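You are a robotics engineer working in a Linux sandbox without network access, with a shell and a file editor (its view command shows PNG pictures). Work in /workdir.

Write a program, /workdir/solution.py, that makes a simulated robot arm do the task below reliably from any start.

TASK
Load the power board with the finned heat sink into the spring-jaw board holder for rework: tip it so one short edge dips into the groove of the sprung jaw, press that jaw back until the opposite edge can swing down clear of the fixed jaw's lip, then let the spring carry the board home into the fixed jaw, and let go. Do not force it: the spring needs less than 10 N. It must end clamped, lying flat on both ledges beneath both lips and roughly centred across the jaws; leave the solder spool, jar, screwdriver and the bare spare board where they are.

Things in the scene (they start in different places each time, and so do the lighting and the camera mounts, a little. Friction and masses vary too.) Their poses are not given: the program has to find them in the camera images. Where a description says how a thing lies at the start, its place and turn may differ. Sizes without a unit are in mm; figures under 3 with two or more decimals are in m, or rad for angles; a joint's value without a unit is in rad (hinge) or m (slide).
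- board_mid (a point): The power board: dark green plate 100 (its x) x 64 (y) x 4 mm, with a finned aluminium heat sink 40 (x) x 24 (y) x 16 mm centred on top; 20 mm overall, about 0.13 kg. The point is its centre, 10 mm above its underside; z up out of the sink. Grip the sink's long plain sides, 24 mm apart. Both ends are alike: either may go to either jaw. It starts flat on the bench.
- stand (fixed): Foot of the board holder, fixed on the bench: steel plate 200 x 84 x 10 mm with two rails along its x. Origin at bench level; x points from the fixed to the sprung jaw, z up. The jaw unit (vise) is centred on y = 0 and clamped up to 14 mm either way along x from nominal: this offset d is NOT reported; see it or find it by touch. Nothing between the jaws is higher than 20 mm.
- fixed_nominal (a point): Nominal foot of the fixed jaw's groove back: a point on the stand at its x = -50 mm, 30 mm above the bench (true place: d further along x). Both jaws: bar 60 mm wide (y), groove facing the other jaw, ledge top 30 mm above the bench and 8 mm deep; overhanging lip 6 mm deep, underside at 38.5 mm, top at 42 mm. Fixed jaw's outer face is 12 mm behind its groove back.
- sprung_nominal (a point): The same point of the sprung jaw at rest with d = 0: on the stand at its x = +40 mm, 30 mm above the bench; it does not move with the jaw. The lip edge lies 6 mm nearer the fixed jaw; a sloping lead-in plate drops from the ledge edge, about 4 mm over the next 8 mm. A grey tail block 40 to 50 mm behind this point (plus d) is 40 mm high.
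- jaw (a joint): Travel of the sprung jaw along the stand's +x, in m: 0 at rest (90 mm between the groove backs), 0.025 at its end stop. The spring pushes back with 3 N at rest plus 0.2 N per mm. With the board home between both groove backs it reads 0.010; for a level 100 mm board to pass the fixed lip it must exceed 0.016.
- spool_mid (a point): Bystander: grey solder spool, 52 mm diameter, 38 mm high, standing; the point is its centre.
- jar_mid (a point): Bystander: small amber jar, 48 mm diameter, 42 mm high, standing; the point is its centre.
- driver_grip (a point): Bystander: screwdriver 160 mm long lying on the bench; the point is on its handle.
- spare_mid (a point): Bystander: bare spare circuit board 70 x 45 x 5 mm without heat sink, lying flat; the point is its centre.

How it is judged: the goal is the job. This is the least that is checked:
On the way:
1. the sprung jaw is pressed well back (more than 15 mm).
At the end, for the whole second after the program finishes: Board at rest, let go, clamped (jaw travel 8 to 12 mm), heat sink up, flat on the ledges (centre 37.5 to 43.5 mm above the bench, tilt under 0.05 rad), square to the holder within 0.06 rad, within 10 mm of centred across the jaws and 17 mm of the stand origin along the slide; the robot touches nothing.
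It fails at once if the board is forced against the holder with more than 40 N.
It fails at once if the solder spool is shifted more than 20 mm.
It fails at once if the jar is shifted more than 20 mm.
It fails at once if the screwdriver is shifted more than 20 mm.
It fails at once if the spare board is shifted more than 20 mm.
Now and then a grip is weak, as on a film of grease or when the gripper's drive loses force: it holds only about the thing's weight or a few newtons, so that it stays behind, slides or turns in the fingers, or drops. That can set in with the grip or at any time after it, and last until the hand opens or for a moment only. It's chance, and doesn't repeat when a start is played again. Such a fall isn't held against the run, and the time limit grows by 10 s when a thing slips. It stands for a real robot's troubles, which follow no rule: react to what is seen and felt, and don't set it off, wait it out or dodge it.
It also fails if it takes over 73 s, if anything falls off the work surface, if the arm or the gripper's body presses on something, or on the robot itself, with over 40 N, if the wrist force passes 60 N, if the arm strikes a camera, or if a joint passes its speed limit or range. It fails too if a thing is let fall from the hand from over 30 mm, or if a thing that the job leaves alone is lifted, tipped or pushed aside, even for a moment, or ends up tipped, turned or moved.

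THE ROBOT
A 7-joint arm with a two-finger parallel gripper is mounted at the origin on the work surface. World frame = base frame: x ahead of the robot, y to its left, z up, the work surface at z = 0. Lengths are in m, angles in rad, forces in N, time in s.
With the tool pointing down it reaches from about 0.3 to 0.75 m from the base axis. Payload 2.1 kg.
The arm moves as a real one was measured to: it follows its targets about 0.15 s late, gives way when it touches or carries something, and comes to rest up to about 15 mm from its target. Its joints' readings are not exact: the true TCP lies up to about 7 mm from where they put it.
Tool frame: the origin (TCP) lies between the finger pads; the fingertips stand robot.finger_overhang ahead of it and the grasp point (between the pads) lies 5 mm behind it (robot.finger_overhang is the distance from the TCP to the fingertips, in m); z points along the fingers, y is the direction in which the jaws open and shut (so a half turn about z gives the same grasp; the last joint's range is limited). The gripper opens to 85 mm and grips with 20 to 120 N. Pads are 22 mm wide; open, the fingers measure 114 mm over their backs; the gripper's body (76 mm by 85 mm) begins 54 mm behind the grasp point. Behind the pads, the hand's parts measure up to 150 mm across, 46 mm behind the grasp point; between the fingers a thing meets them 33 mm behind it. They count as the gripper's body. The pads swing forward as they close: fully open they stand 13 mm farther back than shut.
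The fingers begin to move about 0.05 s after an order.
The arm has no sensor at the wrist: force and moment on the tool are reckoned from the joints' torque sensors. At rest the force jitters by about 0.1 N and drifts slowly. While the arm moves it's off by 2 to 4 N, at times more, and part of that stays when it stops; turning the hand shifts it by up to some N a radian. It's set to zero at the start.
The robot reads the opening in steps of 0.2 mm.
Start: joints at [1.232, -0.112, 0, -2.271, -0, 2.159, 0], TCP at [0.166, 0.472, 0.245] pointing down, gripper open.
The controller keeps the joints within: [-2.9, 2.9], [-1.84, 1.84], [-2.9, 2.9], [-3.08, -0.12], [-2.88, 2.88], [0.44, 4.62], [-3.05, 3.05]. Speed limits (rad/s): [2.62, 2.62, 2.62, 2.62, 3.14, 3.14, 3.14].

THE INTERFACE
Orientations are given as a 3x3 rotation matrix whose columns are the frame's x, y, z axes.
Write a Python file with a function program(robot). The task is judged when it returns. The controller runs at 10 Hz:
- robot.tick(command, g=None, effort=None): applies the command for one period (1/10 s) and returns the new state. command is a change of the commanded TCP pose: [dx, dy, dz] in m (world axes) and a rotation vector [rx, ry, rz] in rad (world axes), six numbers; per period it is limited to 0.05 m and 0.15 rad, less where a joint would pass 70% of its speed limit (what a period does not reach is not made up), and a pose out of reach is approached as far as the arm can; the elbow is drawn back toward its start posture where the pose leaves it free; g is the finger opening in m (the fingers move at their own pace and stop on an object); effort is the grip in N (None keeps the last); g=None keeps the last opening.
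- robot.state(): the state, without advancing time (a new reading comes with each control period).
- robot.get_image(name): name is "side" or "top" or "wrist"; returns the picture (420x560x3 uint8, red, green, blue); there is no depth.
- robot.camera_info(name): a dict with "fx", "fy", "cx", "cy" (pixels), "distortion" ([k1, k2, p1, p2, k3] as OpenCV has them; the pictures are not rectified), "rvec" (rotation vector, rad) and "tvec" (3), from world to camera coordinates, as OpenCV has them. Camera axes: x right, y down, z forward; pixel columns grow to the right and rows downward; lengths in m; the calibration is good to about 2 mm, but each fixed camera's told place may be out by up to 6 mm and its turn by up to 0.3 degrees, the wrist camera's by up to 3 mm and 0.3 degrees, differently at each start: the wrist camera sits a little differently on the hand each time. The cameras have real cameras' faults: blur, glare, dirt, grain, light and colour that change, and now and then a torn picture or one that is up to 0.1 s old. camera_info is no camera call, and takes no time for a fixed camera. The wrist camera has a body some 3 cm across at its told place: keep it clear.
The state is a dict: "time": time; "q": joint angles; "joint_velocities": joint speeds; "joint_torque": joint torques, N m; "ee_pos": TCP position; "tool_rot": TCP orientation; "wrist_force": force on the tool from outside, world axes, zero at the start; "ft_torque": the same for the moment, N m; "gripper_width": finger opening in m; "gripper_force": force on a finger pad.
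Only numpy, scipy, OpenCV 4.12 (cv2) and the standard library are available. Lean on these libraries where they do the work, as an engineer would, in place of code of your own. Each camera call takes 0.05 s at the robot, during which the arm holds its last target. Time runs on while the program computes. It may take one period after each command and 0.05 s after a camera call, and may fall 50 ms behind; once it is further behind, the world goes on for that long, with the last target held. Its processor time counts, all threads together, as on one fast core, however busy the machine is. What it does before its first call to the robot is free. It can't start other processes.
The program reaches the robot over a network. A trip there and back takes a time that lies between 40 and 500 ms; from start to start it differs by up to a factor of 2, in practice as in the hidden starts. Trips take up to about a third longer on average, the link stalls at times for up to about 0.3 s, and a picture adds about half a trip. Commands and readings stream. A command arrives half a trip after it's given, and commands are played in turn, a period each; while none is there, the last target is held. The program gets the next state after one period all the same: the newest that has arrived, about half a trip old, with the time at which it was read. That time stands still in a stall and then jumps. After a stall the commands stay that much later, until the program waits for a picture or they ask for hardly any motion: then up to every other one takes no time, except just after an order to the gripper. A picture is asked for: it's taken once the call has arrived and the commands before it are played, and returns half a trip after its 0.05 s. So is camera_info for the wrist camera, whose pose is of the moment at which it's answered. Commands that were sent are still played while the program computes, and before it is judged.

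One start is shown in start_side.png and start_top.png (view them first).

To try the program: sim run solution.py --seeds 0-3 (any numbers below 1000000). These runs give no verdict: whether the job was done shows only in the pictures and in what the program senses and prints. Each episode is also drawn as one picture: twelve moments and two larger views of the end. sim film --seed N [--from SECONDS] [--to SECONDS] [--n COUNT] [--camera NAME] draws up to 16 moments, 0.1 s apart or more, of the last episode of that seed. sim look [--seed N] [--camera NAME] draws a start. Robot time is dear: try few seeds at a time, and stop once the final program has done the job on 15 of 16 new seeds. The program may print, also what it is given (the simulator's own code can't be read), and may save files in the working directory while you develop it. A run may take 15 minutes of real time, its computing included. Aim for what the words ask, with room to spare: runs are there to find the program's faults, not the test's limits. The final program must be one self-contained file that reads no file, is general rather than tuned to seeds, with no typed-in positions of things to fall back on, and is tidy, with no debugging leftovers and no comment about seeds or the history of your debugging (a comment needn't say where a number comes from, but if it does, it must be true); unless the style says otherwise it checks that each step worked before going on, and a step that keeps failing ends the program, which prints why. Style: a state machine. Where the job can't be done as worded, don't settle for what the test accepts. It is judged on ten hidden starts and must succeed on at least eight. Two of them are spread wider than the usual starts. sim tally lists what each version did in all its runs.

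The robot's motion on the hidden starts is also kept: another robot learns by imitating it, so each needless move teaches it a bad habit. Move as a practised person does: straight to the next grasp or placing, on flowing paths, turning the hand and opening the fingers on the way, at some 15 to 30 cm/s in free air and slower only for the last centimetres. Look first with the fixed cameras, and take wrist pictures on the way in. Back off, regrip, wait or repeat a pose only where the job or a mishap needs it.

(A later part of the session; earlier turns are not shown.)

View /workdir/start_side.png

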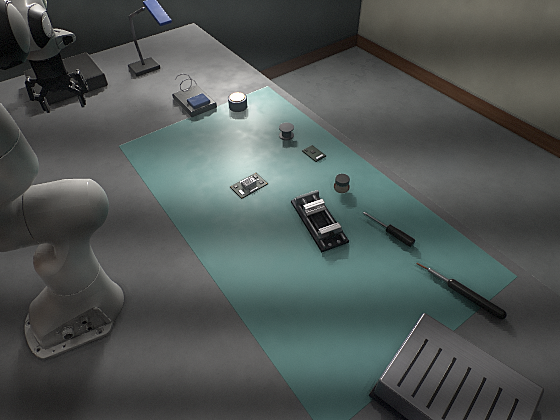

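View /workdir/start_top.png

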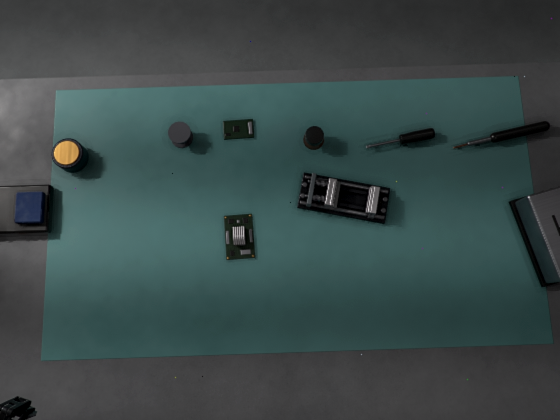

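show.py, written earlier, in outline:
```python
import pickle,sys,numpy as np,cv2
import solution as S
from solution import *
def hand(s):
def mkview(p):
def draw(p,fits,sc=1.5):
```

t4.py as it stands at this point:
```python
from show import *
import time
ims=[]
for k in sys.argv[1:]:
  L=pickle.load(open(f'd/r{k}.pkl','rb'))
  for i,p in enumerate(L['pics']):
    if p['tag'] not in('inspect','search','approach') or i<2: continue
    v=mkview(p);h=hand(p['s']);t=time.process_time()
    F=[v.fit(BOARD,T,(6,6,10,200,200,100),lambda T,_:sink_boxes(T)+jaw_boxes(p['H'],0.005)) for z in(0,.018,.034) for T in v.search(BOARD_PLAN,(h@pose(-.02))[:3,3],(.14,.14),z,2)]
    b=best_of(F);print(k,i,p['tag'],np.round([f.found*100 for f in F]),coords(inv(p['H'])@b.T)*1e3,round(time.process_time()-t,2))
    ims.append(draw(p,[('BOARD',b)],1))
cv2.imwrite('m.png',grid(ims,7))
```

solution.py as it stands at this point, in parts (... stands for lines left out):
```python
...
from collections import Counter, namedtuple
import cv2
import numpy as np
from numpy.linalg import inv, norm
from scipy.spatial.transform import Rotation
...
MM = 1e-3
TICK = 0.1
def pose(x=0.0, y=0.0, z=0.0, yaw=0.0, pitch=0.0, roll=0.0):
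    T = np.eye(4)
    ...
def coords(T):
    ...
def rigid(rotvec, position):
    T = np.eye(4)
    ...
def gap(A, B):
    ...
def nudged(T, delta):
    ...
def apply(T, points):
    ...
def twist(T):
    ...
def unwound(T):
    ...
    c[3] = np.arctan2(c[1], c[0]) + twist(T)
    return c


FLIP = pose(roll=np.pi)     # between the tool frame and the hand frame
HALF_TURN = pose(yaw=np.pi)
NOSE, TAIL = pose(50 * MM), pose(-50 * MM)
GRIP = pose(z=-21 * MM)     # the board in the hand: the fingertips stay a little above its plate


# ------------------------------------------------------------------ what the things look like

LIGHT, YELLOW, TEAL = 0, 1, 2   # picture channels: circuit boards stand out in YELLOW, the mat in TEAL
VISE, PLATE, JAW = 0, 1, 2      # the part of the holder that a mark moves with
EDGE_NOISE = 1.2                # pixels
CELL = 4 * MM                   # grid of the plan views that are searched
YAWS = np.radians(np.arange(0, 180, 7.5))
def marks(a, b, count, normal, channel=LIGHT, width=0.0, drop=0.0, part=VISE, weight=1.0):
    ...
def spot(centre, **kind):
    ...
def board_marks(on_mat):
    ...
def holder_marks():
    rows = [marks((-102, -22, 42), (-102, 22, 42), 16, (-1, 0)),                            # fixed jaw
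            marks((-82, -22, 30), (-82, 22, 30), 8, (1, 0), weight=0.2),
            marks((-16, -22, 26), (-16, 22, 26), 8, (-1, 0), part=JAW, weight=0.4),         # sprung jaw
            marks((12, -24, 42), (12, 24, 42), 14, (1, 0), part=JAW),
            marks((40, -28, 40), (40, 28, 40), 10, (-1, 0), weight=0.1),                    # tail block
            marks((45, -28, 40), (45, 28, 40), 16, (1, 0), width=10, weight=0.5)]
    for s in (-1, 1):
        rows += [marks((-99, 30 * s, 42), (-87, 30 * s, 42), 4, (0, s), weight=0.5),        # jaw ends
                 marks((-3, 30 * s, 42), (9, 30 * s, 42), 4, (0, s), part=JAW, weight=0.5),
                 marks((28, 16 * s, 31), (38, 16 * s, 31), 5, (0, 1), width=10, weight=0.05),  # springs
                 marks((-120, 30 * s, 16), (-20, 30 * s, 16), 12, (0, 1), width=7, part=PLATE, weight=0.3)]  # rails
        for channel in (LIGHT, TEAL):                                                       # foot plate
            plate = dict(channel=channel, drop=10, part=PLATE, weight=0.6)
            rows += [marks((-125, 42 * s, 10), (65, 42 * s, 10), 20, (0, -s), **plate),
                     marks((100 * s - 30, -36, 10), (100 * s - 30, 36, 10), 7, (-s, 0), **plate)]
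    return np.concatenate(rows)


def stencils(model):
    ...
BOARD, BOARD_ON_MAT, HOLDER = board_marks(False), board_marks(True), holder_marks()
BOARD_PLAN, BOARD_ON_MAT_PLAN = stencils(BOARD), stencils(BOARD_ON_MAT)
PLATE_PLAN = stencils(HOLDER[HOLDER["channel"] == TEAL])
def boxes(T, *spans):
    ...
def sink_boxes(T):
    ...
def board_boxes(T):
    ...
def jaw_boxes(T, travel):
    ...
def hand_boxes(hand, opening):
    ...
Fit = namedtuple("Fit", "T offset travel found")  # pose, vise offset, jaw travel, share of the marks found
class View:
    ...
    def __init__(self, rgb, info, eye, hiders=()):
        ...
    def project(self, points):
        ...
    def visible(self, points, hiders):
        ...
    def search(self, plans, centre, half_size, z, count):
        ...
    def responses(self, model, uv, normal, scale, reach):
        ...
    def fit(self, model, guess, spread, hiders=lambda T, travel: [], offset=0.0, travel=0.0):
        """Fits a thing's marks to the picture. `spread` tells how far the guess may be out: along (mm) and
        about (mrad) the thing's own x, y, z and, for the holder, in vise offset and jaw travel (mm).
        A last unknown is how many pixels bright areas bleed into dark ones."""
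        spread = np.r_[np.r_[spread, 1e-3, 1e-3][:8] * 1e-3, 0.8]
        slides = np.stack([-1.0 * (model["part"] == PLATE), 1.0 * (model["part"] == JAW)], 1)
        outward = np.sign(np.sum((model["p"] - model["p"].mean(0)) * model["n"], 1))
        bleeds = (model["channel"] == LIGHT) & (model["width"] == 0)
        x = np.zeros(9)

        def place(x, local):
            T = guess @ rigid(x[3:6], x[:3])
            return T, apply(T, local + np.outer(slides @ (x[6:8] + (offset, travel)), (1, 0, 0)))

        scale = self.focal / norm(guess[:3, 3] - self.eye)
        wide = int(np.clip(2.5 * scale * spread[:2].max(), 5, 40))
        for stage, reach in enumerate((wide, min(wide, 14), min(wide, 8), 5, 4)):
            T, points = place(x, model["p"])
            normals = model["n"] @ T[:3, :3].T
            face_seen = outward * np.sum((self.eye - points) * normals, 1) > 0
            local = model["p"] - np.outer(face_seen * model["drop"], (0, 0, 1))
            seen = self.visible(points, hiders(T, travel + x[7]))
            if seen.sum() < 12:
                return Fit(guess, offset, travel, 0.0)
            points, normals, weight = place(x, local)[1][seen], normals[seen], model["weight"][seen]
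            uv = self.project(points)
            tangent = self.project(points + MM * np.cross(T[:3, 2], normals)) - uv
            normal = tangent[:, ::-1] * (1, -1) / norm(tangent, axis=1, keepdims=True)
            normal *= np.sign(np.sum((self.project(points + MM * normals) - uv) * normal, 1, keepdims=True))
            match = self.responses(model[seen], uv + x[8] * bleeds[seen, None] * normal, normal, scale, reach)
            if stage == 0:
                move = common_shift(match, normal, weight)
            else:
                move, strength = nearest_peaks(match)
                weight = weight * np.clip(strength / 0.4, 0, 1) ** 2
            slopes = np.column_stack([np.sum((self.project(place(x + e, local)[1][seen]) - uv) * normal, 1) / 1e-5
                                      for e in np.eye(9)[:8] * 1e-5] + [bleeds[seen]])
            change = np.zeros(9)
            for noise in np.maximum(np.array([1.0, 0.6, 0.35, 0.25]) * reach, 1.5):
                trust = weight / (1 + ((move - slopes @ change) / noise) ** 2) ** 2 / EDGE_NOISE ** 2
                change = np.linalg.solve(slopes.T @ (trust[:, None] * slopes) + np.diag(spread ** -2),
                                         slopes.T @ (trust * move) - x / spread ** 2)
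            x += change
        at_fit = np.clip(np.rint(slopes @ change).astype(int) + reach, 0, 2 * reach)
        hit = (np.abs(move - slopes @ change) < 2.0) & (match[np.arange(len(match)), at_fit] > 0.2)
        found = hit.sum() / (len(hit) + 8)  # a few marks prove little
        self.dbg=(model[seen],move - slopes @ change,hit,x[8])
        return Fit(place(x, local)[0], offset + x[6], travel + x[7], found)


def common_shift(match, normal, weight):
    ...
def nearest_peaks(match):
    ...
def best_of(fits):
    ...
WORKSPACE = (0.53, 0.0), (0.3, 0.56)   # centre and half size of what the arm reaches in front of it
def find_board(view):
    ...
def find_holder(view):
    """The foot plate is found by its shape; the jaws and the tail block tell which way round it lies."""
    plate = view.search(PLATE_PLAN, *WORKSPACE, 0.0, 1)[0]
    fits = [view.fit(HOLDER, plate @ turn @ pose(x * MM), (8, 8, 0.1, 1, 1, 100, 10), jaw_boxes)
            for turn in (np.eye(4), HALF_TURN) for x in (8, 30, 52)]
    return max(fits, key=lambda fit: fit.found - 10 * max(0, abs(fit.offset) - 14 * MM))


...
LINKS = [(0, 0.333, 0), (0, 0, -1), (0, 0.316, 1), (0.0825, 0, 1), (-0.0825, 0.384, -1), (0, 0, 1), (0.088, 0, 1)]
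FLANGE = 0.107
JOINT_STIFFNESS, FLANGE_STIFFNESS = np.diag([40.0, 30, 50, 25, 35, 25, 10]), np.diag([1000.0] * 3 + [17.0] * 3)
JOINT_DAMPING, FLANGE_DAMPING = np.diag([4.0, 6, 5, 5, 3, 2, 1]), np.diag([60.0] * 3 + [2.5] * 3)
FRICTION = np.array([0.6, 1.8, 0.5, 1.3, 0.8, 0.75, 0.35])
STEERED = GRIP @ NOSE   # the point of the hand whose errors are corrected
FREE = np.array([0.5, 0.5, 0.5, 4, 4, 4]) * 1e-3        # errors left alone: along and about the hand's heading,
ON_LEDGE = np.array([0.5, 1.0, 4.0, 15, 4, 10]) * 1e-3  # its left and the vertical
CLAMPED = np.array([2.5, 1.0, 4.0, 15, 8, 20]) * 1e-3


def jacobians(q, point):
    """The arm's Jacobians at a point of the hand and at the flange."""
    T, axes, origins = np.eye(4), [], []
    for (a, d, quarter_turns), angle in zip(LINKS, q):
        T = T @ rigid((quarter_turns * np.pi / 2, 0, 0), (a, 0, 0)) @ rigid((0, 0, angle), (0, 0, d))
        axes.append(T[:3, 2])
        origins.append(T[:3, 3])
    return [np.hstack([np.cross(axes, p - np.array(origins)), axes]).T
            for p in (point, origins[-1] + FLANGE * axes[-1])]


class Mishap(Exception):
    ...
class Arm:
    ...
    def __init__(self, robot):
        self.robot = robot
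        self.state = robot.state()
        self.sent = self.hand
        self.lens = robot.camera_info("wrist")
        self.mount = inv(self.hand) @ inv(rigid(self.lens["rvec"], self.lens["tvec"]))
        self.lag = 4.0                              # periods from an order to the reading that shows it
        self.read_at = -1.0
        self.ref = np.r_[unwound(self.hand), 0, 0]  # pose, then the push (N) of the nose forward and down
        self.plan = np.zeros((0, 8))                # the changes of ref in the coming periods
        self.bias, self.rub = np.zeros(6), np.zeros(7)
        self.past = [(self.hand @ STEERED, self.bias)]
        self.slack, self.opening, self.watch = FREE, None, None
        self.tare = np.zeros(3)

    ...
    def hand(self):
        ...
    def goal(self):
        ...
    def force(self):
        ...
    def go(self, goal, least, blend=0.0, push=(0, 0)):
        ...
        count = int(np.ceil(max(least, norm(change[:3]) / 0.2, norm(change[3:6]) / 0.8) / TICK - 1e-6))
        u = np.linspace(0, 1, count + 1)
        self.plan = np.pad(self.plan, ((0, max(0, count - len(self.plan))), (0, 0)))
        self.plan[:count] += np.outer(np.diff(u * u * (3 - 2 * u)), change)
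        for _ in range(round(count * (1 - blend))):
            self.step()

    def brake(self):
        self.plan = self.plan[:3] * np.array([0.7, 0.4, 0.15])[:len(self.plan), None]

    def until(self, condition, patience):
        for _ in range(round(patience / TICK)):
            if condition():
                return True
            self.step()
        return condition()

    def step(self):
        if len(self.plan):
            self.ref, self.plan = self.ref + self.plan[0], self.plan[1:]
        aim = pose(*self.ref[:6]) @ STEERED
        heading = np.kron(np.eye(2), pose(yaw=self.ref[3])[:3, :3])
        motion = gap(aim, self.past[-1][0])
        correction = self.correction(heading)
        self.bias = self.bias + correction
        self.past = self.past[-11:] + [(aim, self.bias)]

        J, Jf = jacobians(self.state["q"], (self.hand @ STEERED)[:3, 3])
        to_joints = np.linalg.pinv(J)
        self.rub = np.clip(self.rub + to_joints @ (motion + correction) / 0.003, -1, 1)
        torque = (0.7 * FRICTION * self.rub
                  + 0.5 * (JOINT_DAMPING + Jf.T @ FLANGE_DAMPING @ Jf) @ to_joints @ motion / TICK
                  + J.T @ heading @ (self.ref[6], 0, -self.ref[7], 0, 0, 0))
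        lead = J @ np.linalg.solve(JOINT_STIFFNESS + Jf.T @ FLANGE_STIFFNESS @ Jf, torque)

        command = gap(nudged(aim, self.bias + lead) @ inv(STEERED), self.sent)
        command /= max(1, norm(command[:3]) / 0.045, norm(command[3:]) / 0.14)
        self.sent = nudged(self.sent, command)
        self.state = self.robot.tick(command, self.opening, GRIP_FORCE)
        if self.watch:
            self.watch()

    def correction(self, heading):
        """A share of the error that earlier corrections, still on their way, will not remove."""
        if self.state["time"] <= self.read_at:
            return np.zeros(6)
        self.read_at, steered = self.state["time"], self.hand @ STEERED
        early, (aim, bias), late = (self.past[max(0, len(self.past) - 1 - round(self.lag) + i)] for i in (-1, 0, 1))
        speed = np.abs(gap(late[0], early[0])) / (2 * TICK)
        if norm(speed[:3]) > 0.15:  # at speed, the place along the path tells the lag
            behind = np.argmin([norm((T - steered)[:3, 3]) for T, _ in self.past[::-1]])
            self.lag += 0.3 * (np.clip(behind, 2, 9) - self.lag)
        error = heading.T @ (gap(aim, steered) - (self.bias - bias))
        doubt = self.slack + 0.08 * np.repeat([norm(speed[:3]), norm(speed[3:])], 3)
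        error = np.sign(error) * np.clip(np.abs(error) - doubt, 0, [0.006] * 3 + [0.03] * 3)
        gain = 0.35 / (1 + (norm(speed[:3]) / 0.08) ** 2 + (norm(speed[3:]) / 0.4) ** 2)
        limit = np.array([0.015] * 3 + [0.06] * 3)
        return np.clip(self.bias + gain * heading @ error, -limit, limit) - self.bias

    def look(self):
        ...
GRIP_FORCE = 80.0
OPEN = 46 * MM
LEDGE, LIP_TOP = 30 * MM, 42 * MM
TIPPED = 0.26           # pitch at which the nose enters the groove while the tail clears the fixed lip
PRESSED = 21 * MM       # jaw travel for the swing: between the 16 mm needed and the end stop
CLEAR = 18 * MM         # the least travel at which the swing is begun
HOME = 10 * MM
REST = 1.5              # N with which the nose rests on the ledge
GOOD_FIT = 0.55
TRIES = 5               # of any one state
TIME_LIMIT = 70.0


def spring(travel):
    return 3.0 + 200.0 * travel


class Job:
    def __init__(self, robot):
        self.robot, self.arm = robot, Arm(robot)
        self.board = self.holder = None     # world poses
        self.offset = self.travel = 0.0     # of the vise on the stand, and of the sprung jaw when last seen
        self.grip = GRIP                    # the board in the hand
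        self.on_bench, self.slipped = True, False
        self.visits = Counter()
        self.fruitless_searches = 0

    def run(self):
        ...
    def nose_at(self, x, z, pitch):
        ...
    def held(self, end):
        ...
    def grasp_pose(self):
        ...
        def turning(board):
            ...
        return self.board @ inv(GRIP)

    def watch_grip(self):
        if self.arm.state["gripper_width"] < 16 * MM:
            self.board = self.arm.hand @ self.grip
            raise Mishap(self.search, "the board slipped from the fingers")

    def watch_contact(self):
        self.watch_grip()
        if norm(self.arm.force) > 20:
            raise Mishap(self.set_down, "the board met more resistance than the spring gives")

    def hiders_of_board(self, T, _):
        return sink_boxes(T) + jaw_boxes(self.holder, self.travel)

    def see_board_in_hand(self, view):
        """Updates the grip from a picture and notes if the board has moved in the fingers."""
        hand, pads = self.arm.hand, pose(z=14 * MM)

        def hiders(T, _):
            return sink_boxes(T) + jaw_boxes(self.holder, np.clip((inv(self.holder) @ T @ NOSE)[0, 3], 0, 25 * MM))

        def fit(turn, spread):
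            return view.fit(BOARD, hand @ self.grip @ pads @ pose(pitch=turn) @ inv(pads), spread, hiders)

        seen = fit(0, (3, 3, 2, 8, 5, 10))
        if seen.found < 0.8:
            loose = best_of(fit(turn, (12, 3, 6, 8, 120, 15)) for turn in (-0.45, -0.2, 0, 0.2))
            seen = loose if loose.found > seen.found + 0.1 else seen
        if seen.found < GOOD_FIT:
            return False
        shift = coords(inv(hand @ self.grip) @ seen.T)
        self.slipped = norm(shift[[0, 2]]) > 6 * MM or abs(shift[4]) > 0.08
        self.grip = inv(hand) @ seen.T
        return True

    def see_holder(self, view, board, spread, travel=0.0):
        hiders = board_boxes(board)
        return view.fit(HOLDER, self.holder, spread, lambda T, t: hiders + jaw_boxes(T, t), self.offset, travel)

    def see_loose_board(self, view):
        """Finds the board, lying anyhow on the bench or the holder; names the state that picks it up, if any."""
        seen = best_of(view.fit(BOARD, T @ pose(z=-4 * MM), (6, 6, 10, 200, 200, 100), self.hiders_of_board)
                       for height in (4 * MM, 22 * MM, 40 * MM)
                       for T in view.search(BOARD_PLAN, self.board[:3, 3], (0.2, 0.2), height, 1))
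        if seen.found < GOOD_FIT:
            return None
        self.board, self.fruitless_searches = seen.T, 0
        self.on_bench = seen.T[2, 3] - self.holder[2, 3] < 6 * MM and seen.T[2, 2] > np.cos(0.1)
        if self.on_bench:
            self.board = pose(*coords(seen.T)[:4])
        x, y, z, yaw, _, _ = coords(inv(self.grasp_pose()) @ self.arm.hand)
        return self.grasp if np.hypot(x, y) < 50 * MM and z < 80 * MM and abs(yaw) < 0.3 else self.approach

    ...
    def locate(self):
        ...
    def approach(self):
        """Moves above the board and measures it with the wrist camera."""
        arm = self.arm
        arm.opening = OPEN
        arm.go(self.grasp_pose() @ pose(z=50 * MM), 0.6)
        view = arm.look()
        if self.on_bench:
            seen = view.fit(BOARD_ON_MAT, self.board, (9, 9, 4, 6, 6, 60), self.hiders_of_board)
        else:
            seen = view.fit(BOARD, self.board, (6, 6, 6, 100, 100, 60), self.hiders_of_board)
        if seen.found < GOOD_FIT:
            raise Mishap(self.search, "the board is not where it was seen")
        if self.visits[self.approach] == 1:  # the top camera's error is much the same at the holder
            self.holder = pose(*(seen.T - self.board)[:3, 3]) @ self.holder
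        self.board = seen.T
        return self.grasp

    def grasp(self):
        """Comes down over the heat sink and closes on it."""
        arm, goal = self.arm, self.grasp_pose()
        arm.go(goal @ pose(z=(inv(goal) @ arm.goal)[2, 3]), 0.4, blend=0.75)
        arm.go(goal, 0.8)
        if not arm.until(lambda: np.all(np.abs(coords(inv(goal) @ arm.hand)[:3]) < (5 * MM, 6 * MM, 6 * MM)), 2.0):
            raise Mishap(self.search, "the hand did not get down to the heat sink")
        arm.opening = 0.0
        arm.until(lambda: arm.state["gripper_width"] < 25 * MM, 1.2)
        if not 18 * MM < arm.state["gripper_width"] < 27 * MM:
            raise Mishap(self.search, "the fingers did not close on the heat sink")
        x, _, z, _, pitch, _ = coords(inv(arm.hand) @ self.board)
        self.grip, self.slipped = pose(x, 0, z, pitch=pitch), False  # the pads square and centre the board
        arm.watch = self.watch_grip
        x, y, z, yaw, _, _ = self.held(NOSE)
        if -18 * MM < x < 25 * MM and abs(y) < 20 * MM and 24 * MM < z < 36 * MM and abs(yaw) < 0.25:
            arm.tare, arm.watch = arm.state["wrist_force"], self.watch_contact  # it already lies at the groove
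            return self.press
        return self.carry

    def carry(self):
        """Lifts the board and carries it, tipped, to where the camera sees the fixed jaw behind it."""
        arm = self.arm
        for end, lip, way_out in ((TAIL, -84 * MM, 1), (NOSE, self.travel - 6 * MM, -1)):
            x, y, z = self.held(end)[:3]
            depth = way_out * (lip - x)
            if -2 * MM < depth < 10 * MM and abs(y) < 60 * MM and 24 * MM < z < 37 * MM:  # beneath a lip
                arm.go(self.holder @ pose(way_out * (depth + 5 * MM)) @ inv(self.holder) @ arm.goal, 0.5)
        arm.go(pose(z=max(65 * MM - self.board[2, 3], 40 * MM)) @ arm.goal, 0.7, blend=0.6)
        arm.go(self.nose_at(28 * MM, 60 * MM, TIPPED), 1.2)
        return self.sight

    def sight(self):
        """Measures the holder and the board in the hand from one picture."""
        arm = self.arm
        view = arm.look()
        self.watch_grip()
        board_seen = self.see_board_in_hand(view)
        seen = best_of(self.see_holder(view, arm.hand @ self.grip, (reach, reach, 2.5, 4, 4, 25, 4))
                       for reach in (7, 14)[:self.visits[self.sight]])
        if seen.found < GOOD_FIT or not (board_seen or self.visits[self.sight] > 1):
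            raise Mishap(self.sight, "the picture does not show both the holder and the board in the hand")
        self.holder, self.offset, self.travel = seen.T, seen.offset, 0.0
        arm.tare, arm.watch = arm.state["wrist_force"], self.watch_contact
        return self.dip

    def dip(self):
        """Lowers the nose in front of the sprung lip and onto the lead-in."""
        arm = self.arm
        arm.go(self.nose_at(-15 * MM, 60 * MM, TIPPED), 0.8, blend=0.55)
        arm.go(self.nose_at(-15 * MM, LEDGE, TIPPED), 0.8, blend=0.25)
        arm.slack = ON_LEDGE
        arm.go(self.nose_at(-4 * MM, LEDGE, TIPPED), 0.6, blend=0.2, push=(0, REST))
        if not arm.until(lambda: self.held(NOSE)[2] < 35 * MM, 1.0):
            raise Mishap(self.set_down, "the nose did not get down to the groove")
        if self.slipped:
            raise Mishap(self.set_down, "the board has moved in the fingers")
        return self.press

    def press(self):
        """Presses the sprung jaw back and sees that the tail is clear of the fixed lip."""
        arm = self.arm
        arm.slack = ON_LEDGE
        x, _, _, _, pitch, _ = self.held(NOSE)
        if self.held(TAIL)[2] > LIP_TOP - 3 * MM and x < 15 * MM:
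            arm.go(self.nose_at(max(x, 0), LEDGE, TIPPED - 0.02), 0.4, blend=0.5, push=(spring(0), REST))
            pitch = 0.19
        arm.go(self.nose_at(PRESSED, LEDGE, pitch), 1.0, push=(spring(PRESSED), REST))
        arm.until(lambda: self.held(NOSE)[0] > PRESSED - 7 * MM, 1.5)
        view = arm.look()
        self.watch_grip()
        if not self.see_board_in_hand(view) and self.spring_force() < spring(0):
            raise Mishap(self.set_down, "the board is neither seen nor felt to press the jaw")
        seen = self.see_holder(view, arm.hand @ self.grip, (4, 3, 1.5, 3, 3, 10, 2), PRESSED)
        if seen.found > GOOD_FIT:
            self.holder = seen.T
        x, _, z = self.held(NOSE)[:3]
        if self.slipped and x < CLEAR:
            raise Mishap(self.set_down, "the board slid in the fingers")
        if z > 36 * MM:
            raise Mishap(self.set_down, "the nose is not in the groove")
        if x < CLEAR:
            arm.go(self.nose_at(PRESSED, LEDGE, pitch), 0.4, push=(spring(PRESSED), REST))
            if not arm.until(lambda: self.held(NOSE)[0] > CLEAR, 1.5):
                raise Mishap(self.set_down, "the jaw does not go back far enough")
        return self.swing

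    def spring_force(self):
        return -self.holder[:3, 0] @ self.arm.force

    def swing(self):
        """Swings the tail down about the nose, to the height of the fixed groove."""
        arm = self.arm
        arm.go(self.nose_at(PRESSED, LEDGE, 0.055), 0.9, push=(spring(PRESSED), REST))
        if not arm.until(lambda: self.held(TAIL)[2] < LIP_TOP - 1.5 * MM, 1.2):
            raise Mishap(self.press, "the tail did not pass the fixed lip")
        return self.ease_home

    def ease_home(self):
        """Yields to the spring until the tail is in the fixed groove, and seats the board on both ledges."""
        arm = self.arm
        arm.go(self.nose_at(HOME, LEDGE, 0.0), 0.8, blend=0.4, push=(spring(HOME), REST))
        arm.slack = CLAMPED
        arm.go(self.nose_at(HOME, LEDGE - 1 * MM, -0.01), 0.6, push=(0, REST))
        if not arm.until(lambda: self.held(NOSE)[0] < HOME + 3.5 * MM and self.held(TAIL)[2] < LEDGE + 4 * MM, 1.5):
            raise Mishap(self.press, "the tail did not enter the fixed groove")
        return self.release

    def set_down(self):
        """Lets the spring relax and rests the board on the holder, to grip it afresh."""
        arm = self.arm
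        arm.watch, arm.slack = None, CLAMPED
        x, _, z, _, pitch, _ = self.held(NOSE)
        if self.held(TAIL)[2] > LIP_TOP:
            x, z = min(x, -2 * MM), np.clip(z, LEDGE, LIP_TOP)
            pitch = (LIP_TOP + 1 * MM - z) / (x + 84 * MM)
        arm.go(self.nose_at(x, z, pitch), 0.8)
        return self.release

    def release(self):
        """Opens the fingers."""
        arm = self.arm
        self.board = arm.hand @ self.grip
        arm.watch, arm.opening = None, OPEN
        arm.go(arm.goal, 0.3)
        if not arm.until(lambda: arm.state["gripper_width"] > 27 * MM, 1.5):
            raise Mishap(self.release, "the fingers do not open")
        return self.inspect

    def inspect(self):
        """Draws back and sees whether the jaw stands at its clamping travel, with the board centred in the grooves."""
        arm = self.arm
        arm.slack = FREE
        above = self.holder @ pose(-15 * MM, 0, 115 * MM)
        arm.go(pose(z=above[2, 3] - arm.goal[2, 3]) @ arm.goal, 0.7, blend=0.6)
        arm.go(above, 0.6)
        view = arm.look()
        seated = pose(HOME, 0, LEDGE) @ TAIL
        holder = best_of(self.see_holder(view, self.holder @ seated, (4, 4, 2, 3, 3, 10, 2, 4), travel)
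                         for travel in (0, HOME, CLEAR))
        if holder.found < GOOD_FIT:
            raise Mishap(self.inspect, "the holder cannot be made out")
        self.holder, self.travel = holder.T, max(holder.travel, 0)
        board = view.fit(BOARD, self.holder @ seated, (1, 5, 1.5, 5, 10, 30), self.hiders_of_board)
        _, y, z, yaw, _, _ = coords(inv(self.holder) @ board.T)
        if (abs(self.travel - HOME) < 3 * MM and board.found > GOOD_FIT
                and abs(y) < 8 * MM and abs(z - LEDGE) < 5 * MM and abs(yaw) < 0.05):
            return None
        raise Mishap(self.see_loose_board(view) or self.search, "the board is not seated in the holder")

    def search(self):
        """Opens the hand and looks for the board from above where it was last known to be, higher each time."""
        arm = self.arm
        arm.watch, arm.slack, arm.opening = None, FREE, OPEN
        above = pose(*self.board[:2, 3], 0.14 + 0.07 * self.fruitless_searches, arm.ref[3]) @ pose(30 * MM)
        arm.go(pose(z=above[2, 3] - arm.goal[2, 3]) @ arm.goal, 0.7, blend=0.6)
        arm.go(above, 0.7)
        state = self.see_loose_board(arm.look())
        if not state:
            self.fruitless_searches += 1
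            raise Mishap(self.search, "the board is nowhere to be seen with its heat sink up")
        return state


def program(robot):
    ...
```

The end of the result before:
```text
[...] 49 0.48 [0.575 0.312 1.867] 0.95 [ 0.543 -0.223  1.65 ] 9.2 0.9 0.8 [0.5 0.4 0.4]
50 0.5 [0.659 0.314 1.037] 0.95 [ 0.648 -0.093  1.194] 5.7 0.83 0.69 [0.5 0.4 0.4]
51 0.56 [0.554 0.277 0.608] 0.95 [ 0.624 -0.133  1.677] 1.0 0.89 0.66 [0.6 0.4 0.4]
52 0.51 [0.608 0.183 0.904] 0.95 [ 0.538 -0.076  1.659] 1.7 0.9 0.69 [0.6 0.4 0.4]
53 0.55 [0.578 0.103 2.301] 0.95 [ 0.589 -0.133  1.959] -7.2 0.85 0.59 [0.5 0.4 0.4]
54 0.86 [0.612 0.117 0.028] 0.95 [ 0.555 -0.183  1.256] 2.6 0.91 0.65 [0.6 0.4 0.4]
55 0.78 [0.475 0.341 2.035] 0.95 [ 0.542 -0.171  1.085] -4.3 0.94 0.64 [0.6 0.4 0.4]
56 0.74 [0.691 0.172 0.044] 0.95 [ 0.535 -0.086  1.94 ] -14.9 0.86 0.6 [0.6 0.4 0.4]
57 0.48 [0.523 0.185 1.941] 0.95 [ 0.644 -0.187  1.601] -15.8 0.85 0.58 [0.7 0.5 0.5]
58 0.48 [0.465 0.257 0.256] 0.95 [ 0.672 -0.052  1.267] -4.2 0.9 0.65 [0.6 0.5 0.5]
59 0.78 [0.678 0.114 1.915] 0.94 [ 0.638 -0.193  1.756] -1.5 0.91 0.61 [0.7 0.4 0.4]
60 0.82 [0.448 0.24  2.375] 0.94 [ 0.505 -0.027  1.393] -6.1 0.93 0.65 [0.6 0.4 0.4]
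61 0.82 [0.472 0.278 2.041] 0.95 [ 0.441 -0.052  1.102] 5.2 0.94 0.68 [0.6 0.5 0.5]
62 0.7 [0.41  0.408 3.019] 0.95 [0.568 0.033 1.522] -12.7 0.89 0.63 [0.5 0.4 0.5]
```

```bash
cd /workdir; python3 - <<'E'
s=open('solution.py').read()
def rep(a,b):
    global s
    assert s.count(a)==1,(s.count(a),a)
    s=s.replace(a,b)
def cut(a,b,new):
    global s
    i=s.index(a);j=s.index(b,i);s=s[:i]+new+s[j:]
rep("(-125, 42 * s, 10), (65, 42 * s, 10)","(-121, 42 * s, 10), (69, 42 * s, 10)")
s=s.replace("100 * s - 30","100 * s - 26").replace("(-120, 30 * s, 16)","(-116, 30 * s, 16)").replace("(8, 30, 52)","(4, 26, 48)")
rep("        self.dbg=(model[seen],move - slopes @ change,hit,x[8])\n","")
cut("FREE = np","\n\ndef jacobians",'''
# Errors that are left alone, along (m) and about (rad) the hand's heading, its left and the vertical.
FREE = np.array([0.5, 0.5, 0.5, 4, 4, 4]) * 1e-3
ON_LEDGE = np.array([0.5, 1, 4, 15, 4, 10]) * 1e-3
YIELDING = np.array([100, 1, 4, 15, 8, 20]) * 1e-3
STILL = np.ones(6)
''')
rep('''        self.slack, self.opening, self.watch = FREE, None, None
        self.tare = np.zeros(3)
''','''        self.slack, self.opening, self.watch = FREE, None, None
        self.tare, self.free_bias = np.zeros(3), np.zeros(6)
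''')
rep('''    def brake(self):
        self.plan = self.plan[:3] * np.array([0.7, 0.4, 0.15])[:len(self.plan), None]
''','''    def brake(self):
        """Ends the motion and forgets what was learnt in contact."""
        self.plan = self.plan[:3] * np.array([0.7, 0.4, 0.15])[:len(self.plan), None]
        self.bias = self.free_bias
        self.past = [(aim, self.bias) for aim, _ in self.past]
''')
rep('''        self.bias = self.bias + correction
''','''        self.bias = self.bias + correction
        if self.slack is FREE:
            self.free_bias = self.bias
''')
rep('''        limit = np.array([0.015] * 3 + [0.06] * 3)
        return np.clip(self.bias + gain * heading @ error, -limit, limit) - self.bias
''','''        limit = np.array([0.012] * 3 + [0.05] * 3)
        bias = np.clip(self.bias + gain * heading @ error, self.free_bias - 0.6 * limit, self.free_bias + 0.6 * limit)
        return np.clip(bias, -limit, limit) - self.bias
''')
rep("GRIP = pose(z=-21 * MM) ","GRIP = pose(z=-22 * MM) ")
rep("GOOD_FIT = 0.55","GOOD_FIT = 0.45")
rep('''        self.on_bench, self.slipped = True, False
''','''        self.on_bench = True                # where the board was last picked up or seen lying
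        self.slipped = False                # whether it has moved in the fingers since
''')
cut("    def watch_contact","    def hiders_of_board",'''    def watch_contact(self):
        self.watch_grip()
        if norm(self.arm.force) > 17:
            raise Mishap(self.set_down, "the board met more resistance than the spring gives")

    def expect_contact(self):
        self.arm.tare, self.arm.watch = self.arm.state["wrist_force"], self.watch_contact

    def spring_force(self):
        return -self.holder[:3, 0] @ self.arm.force

''')
rep('''    def spring_force(self):
        return -self.holder[:3, 0] @ self.arm.force

    def swing''','''    def swing''')
cut("    def see_board_in_hand","    def see_holder",'''    def see_board_in_hand(self, view):
        """Updates the grip from a picture, which shows the tail well and the pitch only roughly."""
        hand, pads = self.arm.hand, pose(z=14 * MM)

        def hiders(T, _):
            return sink_boxes(T) + jaw_boxes(self.holder, np.clip((inv(self.holder) @ T @ NOSE)[0, 3], 0, 25 * MM))

        def fit(turn, spread):
            return view.fit(BOARD, hand @ self.grip @ pads @ pose(pitch=turn) @ inv(pads), spread, hiders)

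        seen = fit(0, (6, 3, 4, 8, 40, 12))
        if seen.found < 0.6:
            seen = best_of([seen] + [fit(turn, (12, 3, 6, 8, 120, 12)) for turn in (-0.45, -0.2, 0, 0.2)])
        if seen.found < GOOD_FIT:
            return False
        tail = inv(hand) @ seen.T @ TAIL
        x, _, z, _, pitch, _ = coords(inv(self.grip @ TAIL) @ tail)
        self.slipped |= abs(x) > 8 * MM or abs(z) > 6 * MM or abs(pitch) > 0.1
        self.grip = tail @ pose(pitch=beyond_noise(pitch, 0.05) - pitch) @ inv(TAIL)
        return True

    def rest_nose_on_ledge(self):
        """The nose lies on the ledge: where it seems not to, the board's pitch or the holder's height is out."""
        noise = 0.03 if self.on_bench and not self.slipped else 0.01
        pitch = beyond_noise((self.held(NOSE)[2] - LEDGE) / 0.1, noise)
        self.grip = self.grip @ TAIL @ pose(pitch=pitch) @ inv(TAIL)
        self.holder = self.holder @ pose(z=self.held(NOSE)[2] - LEDGE)

''')
rep('''class Job:''','''def beyond_noise(change, noise):
    """Keeps a measured change that is large against the noise, and fades out a small one."""
    return change ** 3 / (change ** 2 + noise ** 2)


class Job:''')
cut("        seen = best_of(view.fit(BOARD, T @ pose(z=-4","        self.board, self.fruitless",'''        reach = 0.12 + 0.05 * self.fruitless_searches
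        seen = best_of(view.fit(BOARD, T, (6, 6, 10, 200, 200, 100), self.hiders_of_board)
                       for height in (0, 18 * MM, 34 * MM)
                       for T in view.search(BOARD_PLAN, self.board[:3, 3], (reach, reach), self.holder[2, 3] + height, 2))
        seen = best_of([view.fit(BOARD, seen.T, (5, 5, 8, 100, 100, 60), self.hiders_of_board), seen])
        if seen.found < GOOD_FIT or seen.T[2, 2] < np.cos(0.7) or not -10 * MM < seen.T[2, 3] < 60 * MM:
            return None
''')
rep('''        self.on_bench = seen.T[2, 3] - self.holder[2, 3] < 6 * MM and seen.T[2, 2] > np.cos(0.1)''','''        self.on_bench = seen.T[2, 3] - self.holder[2, 3] < 6 * MM and seen.T[2, 2] > np.cos(0.12)''')
cut("        if not arm.until(lambda: np.all(np.abs(coords(inv(goal)","    def sight",'''        if not arm.until(lambda: np.all(np.abs(coords(inv(goal) @ arm.hand)[:3]) < 7 * MM), 2.0):
            raise Mishap(self.search, "the hand did not get down to the heat sink")
        arm.opening, arm.slack = 0.0, STILL
        arm.until(lambda: arm.state["gripper_width"] < 25 * MM, 1.2)
        if not 18 * MM < arm.state["gripper_width"] < 27 * MM:
            raise Mishap(self.search, "the fingers did not close on the heat sink")
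        x, _, z, _, pitch, _ = coords(inv(arm.hand) @ self.board)
        self.grip, self.slipped = pose(x, 0, z, pitch=pitch), False  # the pads square and centre the board
        self.expect_contact()
        x, y, z, yaw, _, _ = self.held(NOSE)
        at_groove = -17 * MM < x < 28 * MM and abs(y) < 25 * MM and abs(yaw) < 0.25
        return self.press if at_groove and (25 * MM < z < 36 * MM or self.travel > 4 * MM) else self.carry

    def carry(self):
        """Lifts the board and carries it, tipped, to where the camera sees the fixed jaw behind it."""
        arm = self.arm
        lifted = pose(z=max(65 * MM - self.board[2, 3], 40 * MM)) @ arm.goal
        if not self.on_bench:
            for end, lip, way_out in ((TAIL, -84 * MM, 1), (NOSE, -6 * MM, -1)):
                x, y, z = self.held(end)[:3]
                depth = way_out * (lip - x)
                if -3 * MM < depth < 10 * MM and abs(y) < 60 * MM and z < 38 * MM:  # beneath a lip
                    shift = pose(*self.holder[:3, 0] * way_out * (depth + 6 * MM))
                    arm.go(shift @ arm.goal, 0.5)
                    lifted = shift @ lifted
            arm.go(pose(z=15 * MM) @ arm.goal, 0.9)  # gently, in case it is caught
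        else:
            arm.watch = self.watch_grip
        arm.go(lifted, 0.7, blend=0.6)
        arm.slack, arm.watch = FREE, self.watch_grip
        arm.go(self.nose_at(28 * MM, 60 * MM, TIPPED), 1.2)
        return self.sight

''')
rep('''        arm.tare, arm.watch = arm.state["wrist_force"], self.watch_contact
        return self.dip''','''        self.expect_contact()
        return self.dip''')
rep('''        if self.slipped:
            raise Mishap(self.set_down, "the board has moved in the fingers")
''','''        if self.slipped or arm.state["gripper_force"] < 0.6 * GRIP_FORCE:
            raise Mishap(self.set_down, "the grip has given way and would not hold against the spring")
''')
rep('''        if z > 36 * MM:
            raise Mishap(self.set_down, "the nose is not in the groove")
''','''        if z > 37 * MM:
            raise Mishap(self.set_down, "the nose is not in the groove")
        self.rest_nose_on_ledge()
        pitch = self.held(NOSE)[4]
''')
rep('''        arm.go(self.nose_at(PRESSED, LEDGE, 0.055), 0.9, push=(spring(PRESSED), REST))
''','''        pitch = 0.075 if self.visits[self.ease_home] % 2 else 0.055  # higher, if the tail caught on the ledge before
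        arm.go(self.nose_at(PRESSED, LEDGE, pitch), 0.9, push=(spring(PRESSED), REST))
''')
cut("        arm.go(self.nose_at(HOME, LEDGE, 0.0)","    def set_down",'''        arm.slack = YIELDING
        arm.go(self.nose_at(HOME, LEDGE, 0.03), 0.8, blend=0.6, push=(spring(HOME), REST))
        arm.go(self.nose_at(HOME, LEDGE - 1 * MM, -0.01), 0.8, push=(0, REST))
        if not arm.until(lambda: self.held(NOSE)[0] < HOME + 4 * MM and self.held(TAIL)[2] < LEDGE + 4 * MM, 1.0):
            raise Mishap(self.press, "the tail did not enter the fixed groove")
        for _ in range(6):
            if arm.force[2] > 2.5:
                break
            arm.go(pose(z=-0.7 * MM) @ arm.goal, TICK, push=(0, REST))
        return self.release

''')
rep("arm.watch, arm.slack = None, CLAMPED","arm.watch, arm.slack = None, YIELDING")
rep("arm.watch, arm.opening = None, OPEN\n        arm.go(arm.goal, 0.3)","arm.watch, arm.slack, arm.opening = None, STILL, OPEN\n        arm.go(arm.goal, 0.3)")
rep('''        arm.slack = FREE
        above = self.holder @ pose(-15 * MM, 0, 115 * MM)
        arm.go(pose(z=above[2, 3] - arm.goal[2, 3]) @ arm.goal, 0.7, blend=0.6)
        arm.go(above, 0.6)
        view = arm.look()
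''','''        view = self.look_from(self.holder @ pose(-15 * MM, 0, 115 * MM))
''')
rep('''with the board centred in the grooves."""
        arm = self.arm
''','''with the board centred in the grooves."""
''')
cut('''        arm = self.arm
        arm.watch, arm.slack, arm.opening = None, FREE, OPEN''',"        if not state:",'''        above = pose(*self.board[:2, 3], 0.14 + 0.06 * self.fruitless_searches, self.arm.ref[3]) @ pose(30 * MM)
        state = self.see_loose_board(self.look_from(above))
''')
rep('''    def hiders_of_board''','''    def look_from(self, above):
        """Opens the empty hand and draws it up and over to a pose, for a picture."""
        arm = self.arm
        arm.watch, arm.opening = None, OPEN
        arm.go(pose(z=above[2, 3] - arm.goal[2, 3]) @ arm.goal, 0.7, blend=0.6)
        arm.slack = FREE
        arm.go(above, 0.6)
        return arm.look()

    def hiders_of_board''')
rep('''            raise Mishap(self.search, "the board slipped from the fingers")''','''            over_holder = norm((inv(self.holder) @ self.board)[:2, 3] - (-45 * MM, 0)) < 50 * MM
            raise Mishap(self.inspect if over_holder else self.search, "the board slipped from the fingers")''')
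open('solution.py','w').write(s)
E
cat > sum.py <<'E'
from show import *
for k in sys.argv[1:]:
    L=pickle.load(open(f'd/r{k}.pkl','rb'));T=L['ticks'];o=f'log {k}:'
    def nose(t,e=NOSE): return coords(inv(t['H'])@hand(t['s'])@t['G']@e)*1e3
    def F(t): return t['H'][:3,:3].T@(t['s']['wrist_force']-t['tare'])
    last={t['tag']:t for t in T}
    g=last['grasp'];print(o,'grasp err',coords(inv(pose(*g['ref'][:6]))@hand(g['s']))*1e3,'G',coords(last['swing']['G'])*1e3 if 'swing' in last else '', 'minGF',round(min([t['s']['gripper_force'] for t in T if t['tag'] in('carry','dip','press','swing','ease_home')][3:])))
    for n in('dip','press','swing','ease_home'):
        if n in last: print('    ',n.ljust(9),nose(last[n]),'tail',nose(last[n],TAIL)[[0,2]],'F',F(last[n]),'maxF',round(max(norm(F(t)) for t in T if t['tag']==n),1))
    r=[t for t in T if t['tag']=='release']
    if r: t=[t for t in r if t['s']['gripper_width']<.023][-1:] or r[:1];print('     release  ',nose(t[0]),'tail',nose(t[0],TAIL)[[0,2]],'F',F(t[0]))
    print('     found',' '.join(f"{L['pics'][f['pic']]['tag'][:3]}{f['model'][0]}{f['r'][3]:.2f}" for f in L['fits'] if f['pic']>0)[:300],'travel',[round(f['r'][2]*1e3,1) for f in L['fits'] if f['model']=='HOLDER'][-2],'board',(coords(inv(L['fits'][-1]['guess'])@L['fits'][-1]['r'][0])*1e3)[1:4])
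E
cat solution.py wrap.txt > dev.py; sim run dev.py --seeds 2,5,6,7,11 || sim run dev.py --seeds 5-8; python3 sum.py 5 6 7 8 9
```

```text
seed 2: ran (18.64 s, 0.71 s of it while the program computed)
  peaks (forces smoothed over 0.04 s; joint_speed as a share of its limit): {'wrist_N': 7.79, 'joint_speed': 0.23}
  printed:
    The board is clamped in the holder.
    log 6 lag 4.0 locate@0.0 approach@0.0 grasp@4.5 carry@6.3 sight@8.7 dip@9.3 press@10.8 swing@12.9 ease_home@13.9 release@15.1 inspect@15.6
seed 5: ran (16.51 s, 0.84 s of it while the program computed)
  peaks (forces smoothed over 0.04 s; joint_speed as a share of its limit): {'wrist_N': 14.92, 'joint_speed': 0.4}
  printed:
    The board is clamped in the holder.
    log 7 lag 3.996708906000598 locate@0.0 approach@0.0 grasp@3.5 carry@5.1 sight@7.7 dip@8.2 press@9.8 swing@11.4 ease_home@12.3 release@13.4 inspect@13.7
seed 6: ran (17.02 s, 0.9 s of it while the program computed)
  peaks (forces smoothed over 0.04 s; joint_speed as a share of its limit): {'wrist_N': 7.9, 'joint_speed': 0.24}
  printed:
    The board is clamped in the holder.
    log 8 lag 3.00000773099372 locate@0.0 approach@0.0 grasp@4.0 carry@5.5 sight@8.2 dip@8.6 press@10.1 swing@11.8 ease_home@12.8 release@13.9 inspect@14.2
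seed 7: ran (16.18 s, 0.51 s of it while the program computed)
  peaks (forces smoothed over 0.04 s; joint_speed as a share of its limit): {'wrist_N': 10.78, 'joint_speed': 0.3}
  printed:
    The board is clamped in the holder.
    log 5 lag 3.0000225393402906 locate@0.0 approach@0.0 grasp@4.3 carry@5.7 sight@7.3 dip@7.7 press@9.2 swing@10.8 ease_home@11.7 release@12.8 inspect@13.3
seed 11: ran (17.37 s, 0.38 s of it while the program computed)
  peaks (forces smoothed over 0.04 s; joint_speed as a share of its limit): {'wrist_N': 10.78, 'joint_speed': 0.44}
  printed:
    The board is clamped in the holder.
    log 9 lag 3.0001915812313804 locate@0.0 approach@0.0 grasp@4.1 carry@5.7 sight@7.8 dip@8.3 press@9.8 swing@11.6 ease_home@12.5 release@14.2 inspect@14.6
seed 2 drawn, picture: /workdir/pics/film_14_2.png
seed 5 drawn, picture: /workdir/pics/film_14_5.png
seed 6 drawn, picture: /workdir/pics/film_14_6.png
seed 7 drawn, picture: /workdir/pics/film_14_7.png
seed 11 drawn, picture: /workdir/pics/film_14_11.png
5 run
log 5: grasp err [0.1 1.6 2.5 7.  2.1 4.9] G [ -0.2   0.2 -20.4   0.   -5.6  -3. ] minGF 82
     dip       [-12.9   3.3  26.7  16.  261.5  13.8] tail [-109.5   52.5] F [-2.2  2.2  0.7] maxF 3.2
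     press     [ 17.8  -0.6  29.1  -5.5 203.4   3.9] tail [-80.1  49.3] F [-7.3  1.4  1.6] maxF 8.6
     swing     [20.7 -2.2 29.6 -3.1 88.2  6.3] tail [-78.9  38.4] F [-8.5  0.8  4.1] maxF 10.7
     ease_home [10.6 -1.6 29.7 -3.5 17.4  5.8] tail [-89.4  31.5] F [-2.  -0.7  3.6] maxF 10.2
     release   [10.7 -1.4 30.4 -2.7 -4.4  6.8] tail [-89.3  29.9] F [-0.6  1.   6.1]
     found appB0.80 sigB0.71 sigH0.80 preB0.79 preH0.87 insH0.85 insH0.84 insH0.82 insB0.89 travel 8.9 board [-1.9  1.8  1.4]
log 6: grasp err [-3.4  0.6  1.7 11.1  4.2 -2.8] G [  3.7   1.7 -21.3   1.7  -4.9  -2.7] minGF 82
     dip       [-15.6   3.5  31.    7.6 261.7   7.1] tail [-112.2   56.9] F [-1.6  0.1  0.6] maxF 2.2
     press     [ 18.    1.   30.2   1.2 202.3   1.8] tail [-80.   50.3] F [-7.4 -1.5  2. ] maxF 7.8
     swing     [20.5 -0.2 29.8  0.4 96.   4.6] tail [-79.1  39.4] F [-6.5  0.2  4. ] maxF 8.8
     ease_home [11.   0.3 30.5  2.2  6.1  4.9] tail [-89.   31.1] F [1.  2.3 5.6] maxF 7.5
     release   [11.1  0.3 31.4  2.3 -6.2  5.6] tail [-88.9  30.7] F [1.8 2.4 7.4]
     found appB0.77 sigB0.80 sigH0.79 preB0.84 preH0.84 insH0.91 insH0.91 insH0.87 insB0.89 travel 8.8 board [-0.6  1.6  2.9]
log 7: grasp err [  3.4   2.    2.1 -13.   -5.6  -0.7] G [  0.1   2.  -23.4   2.8   2.9  -1.4] minGF 81
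     dip       [-11.1   3.3  28.5   9.1 251.6  10. ] tail [-107.9   53.4] F [ 0.3 -0.4  0.7] maxF 2.6
     press     [ 17.2  -0.   28.3  -1.8 199.5   0.6] tail [-80.8  48.1] F [-7.   0.1  1.4] maxF 7.1
     swing     [20.6  1.2 30.3 -0.9 93.7  1.8] tail [-78.9  39.7] F [-7.2  0.   0.6] maxF 8.6
     ease_home [12.5  0.7 30.  -0.   7.6  0.1] tail [-87.5  30.8] F [0.1 1.9 4. ] maxF 8.3
     release   [12.5  0.6 30.9 -0.2 -2.5 -0. ] tail [-87.5  30.7] F [1.4 1.9 4.9]
     found appB0.85 sigB0.82 sigH0.73 preB0.75 preH0.76 insH0.83 insH0.80 insH0.80 insB0.89 travel 9.4 board [0.  2.4 1. ]
log 8: grasp err [-1.   1.1 -1.   8.   3.1  1.9] G [ -1.1   3.  -19.2  12.6  12.4  -1.1] minGF 82
     dip       [-14.    2.1  28.    6.  255.8   5.5] tail [-110.7   53.3] F [-2.6  0.9  3.1] maxF 4.1
     press     [ 18.3  -2.   31.2   2.3 203.2  -7.2] tail [-79.6  51.4] F [-9.6  0.6  5. ] maxF 10.8
     swing     [19.5  1.2 30.1  0.7 83.8 -7.5] tail [-80.1  38.5] F [-6.7 -1.8 -0.5] maxF 11.8
     ease_home [ 9.7  1.7 30.8  3.9 16.5 -2. ] tail [-90.3  32.5] F [-1.9  0.8  4.4] maxF 8.0
     release   [ 9.6  1.8 31.6  4.2  7.  -1.6] tail [-90.4  32.3] F [-0.5  0.8  5.2]
     found appB0.75 sigB0.71 sigH0.80 preB0.49 preB0.43 preB0.49 preB0.55 preB0.53 preH0.79 insH0.85 insH0.85 insH0.84 insB0.87 travel 8.9 board [ 0.3  0.4 -9.7]
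log 9: grasp err [ 1.1 -0.8  2.7 11.4 -2.3  1.9] G [ -3.2   2.2 -22.8  -2.1  -7.8  -3. ] minGF 82
     dip       [-15.5   4.5  28.4   3.9 263.5   6.6] tail [-112.    54.4] F [ 0.7  1.6 -0.1] maxF 3.2
     press     [ 17.5   0.6  31.   -5.6 199.7  -3.9] tail [-80.5  50.8] F [-7.2  1.1  1.9] maxF 7.6
     swing     [22.1  0.3 30.2 -7.8 97.6  1.7] tail [-77.4  40. ] F [-6.3  3.4  3.9] maxF 10.2
     ease_home [12.2  0.7 30.4 -6.2 -9.4  0.8] tail [-87.8  29.5] F [0.5 2.9 5.2] maxF 7.9
     release   [12.2  0.7 30.4 -6.5 -9.9  0.9] tail [-87.8  29.4] F [0.1 3.8 6.6]
     found appB0.76 sigB0.78 sigH0.74 preB0.77 preH0.91 insH0.88 insH0.89 insH0.88 insB0.89 travel 9.9 board [-3.6  1.4  5.1]
```

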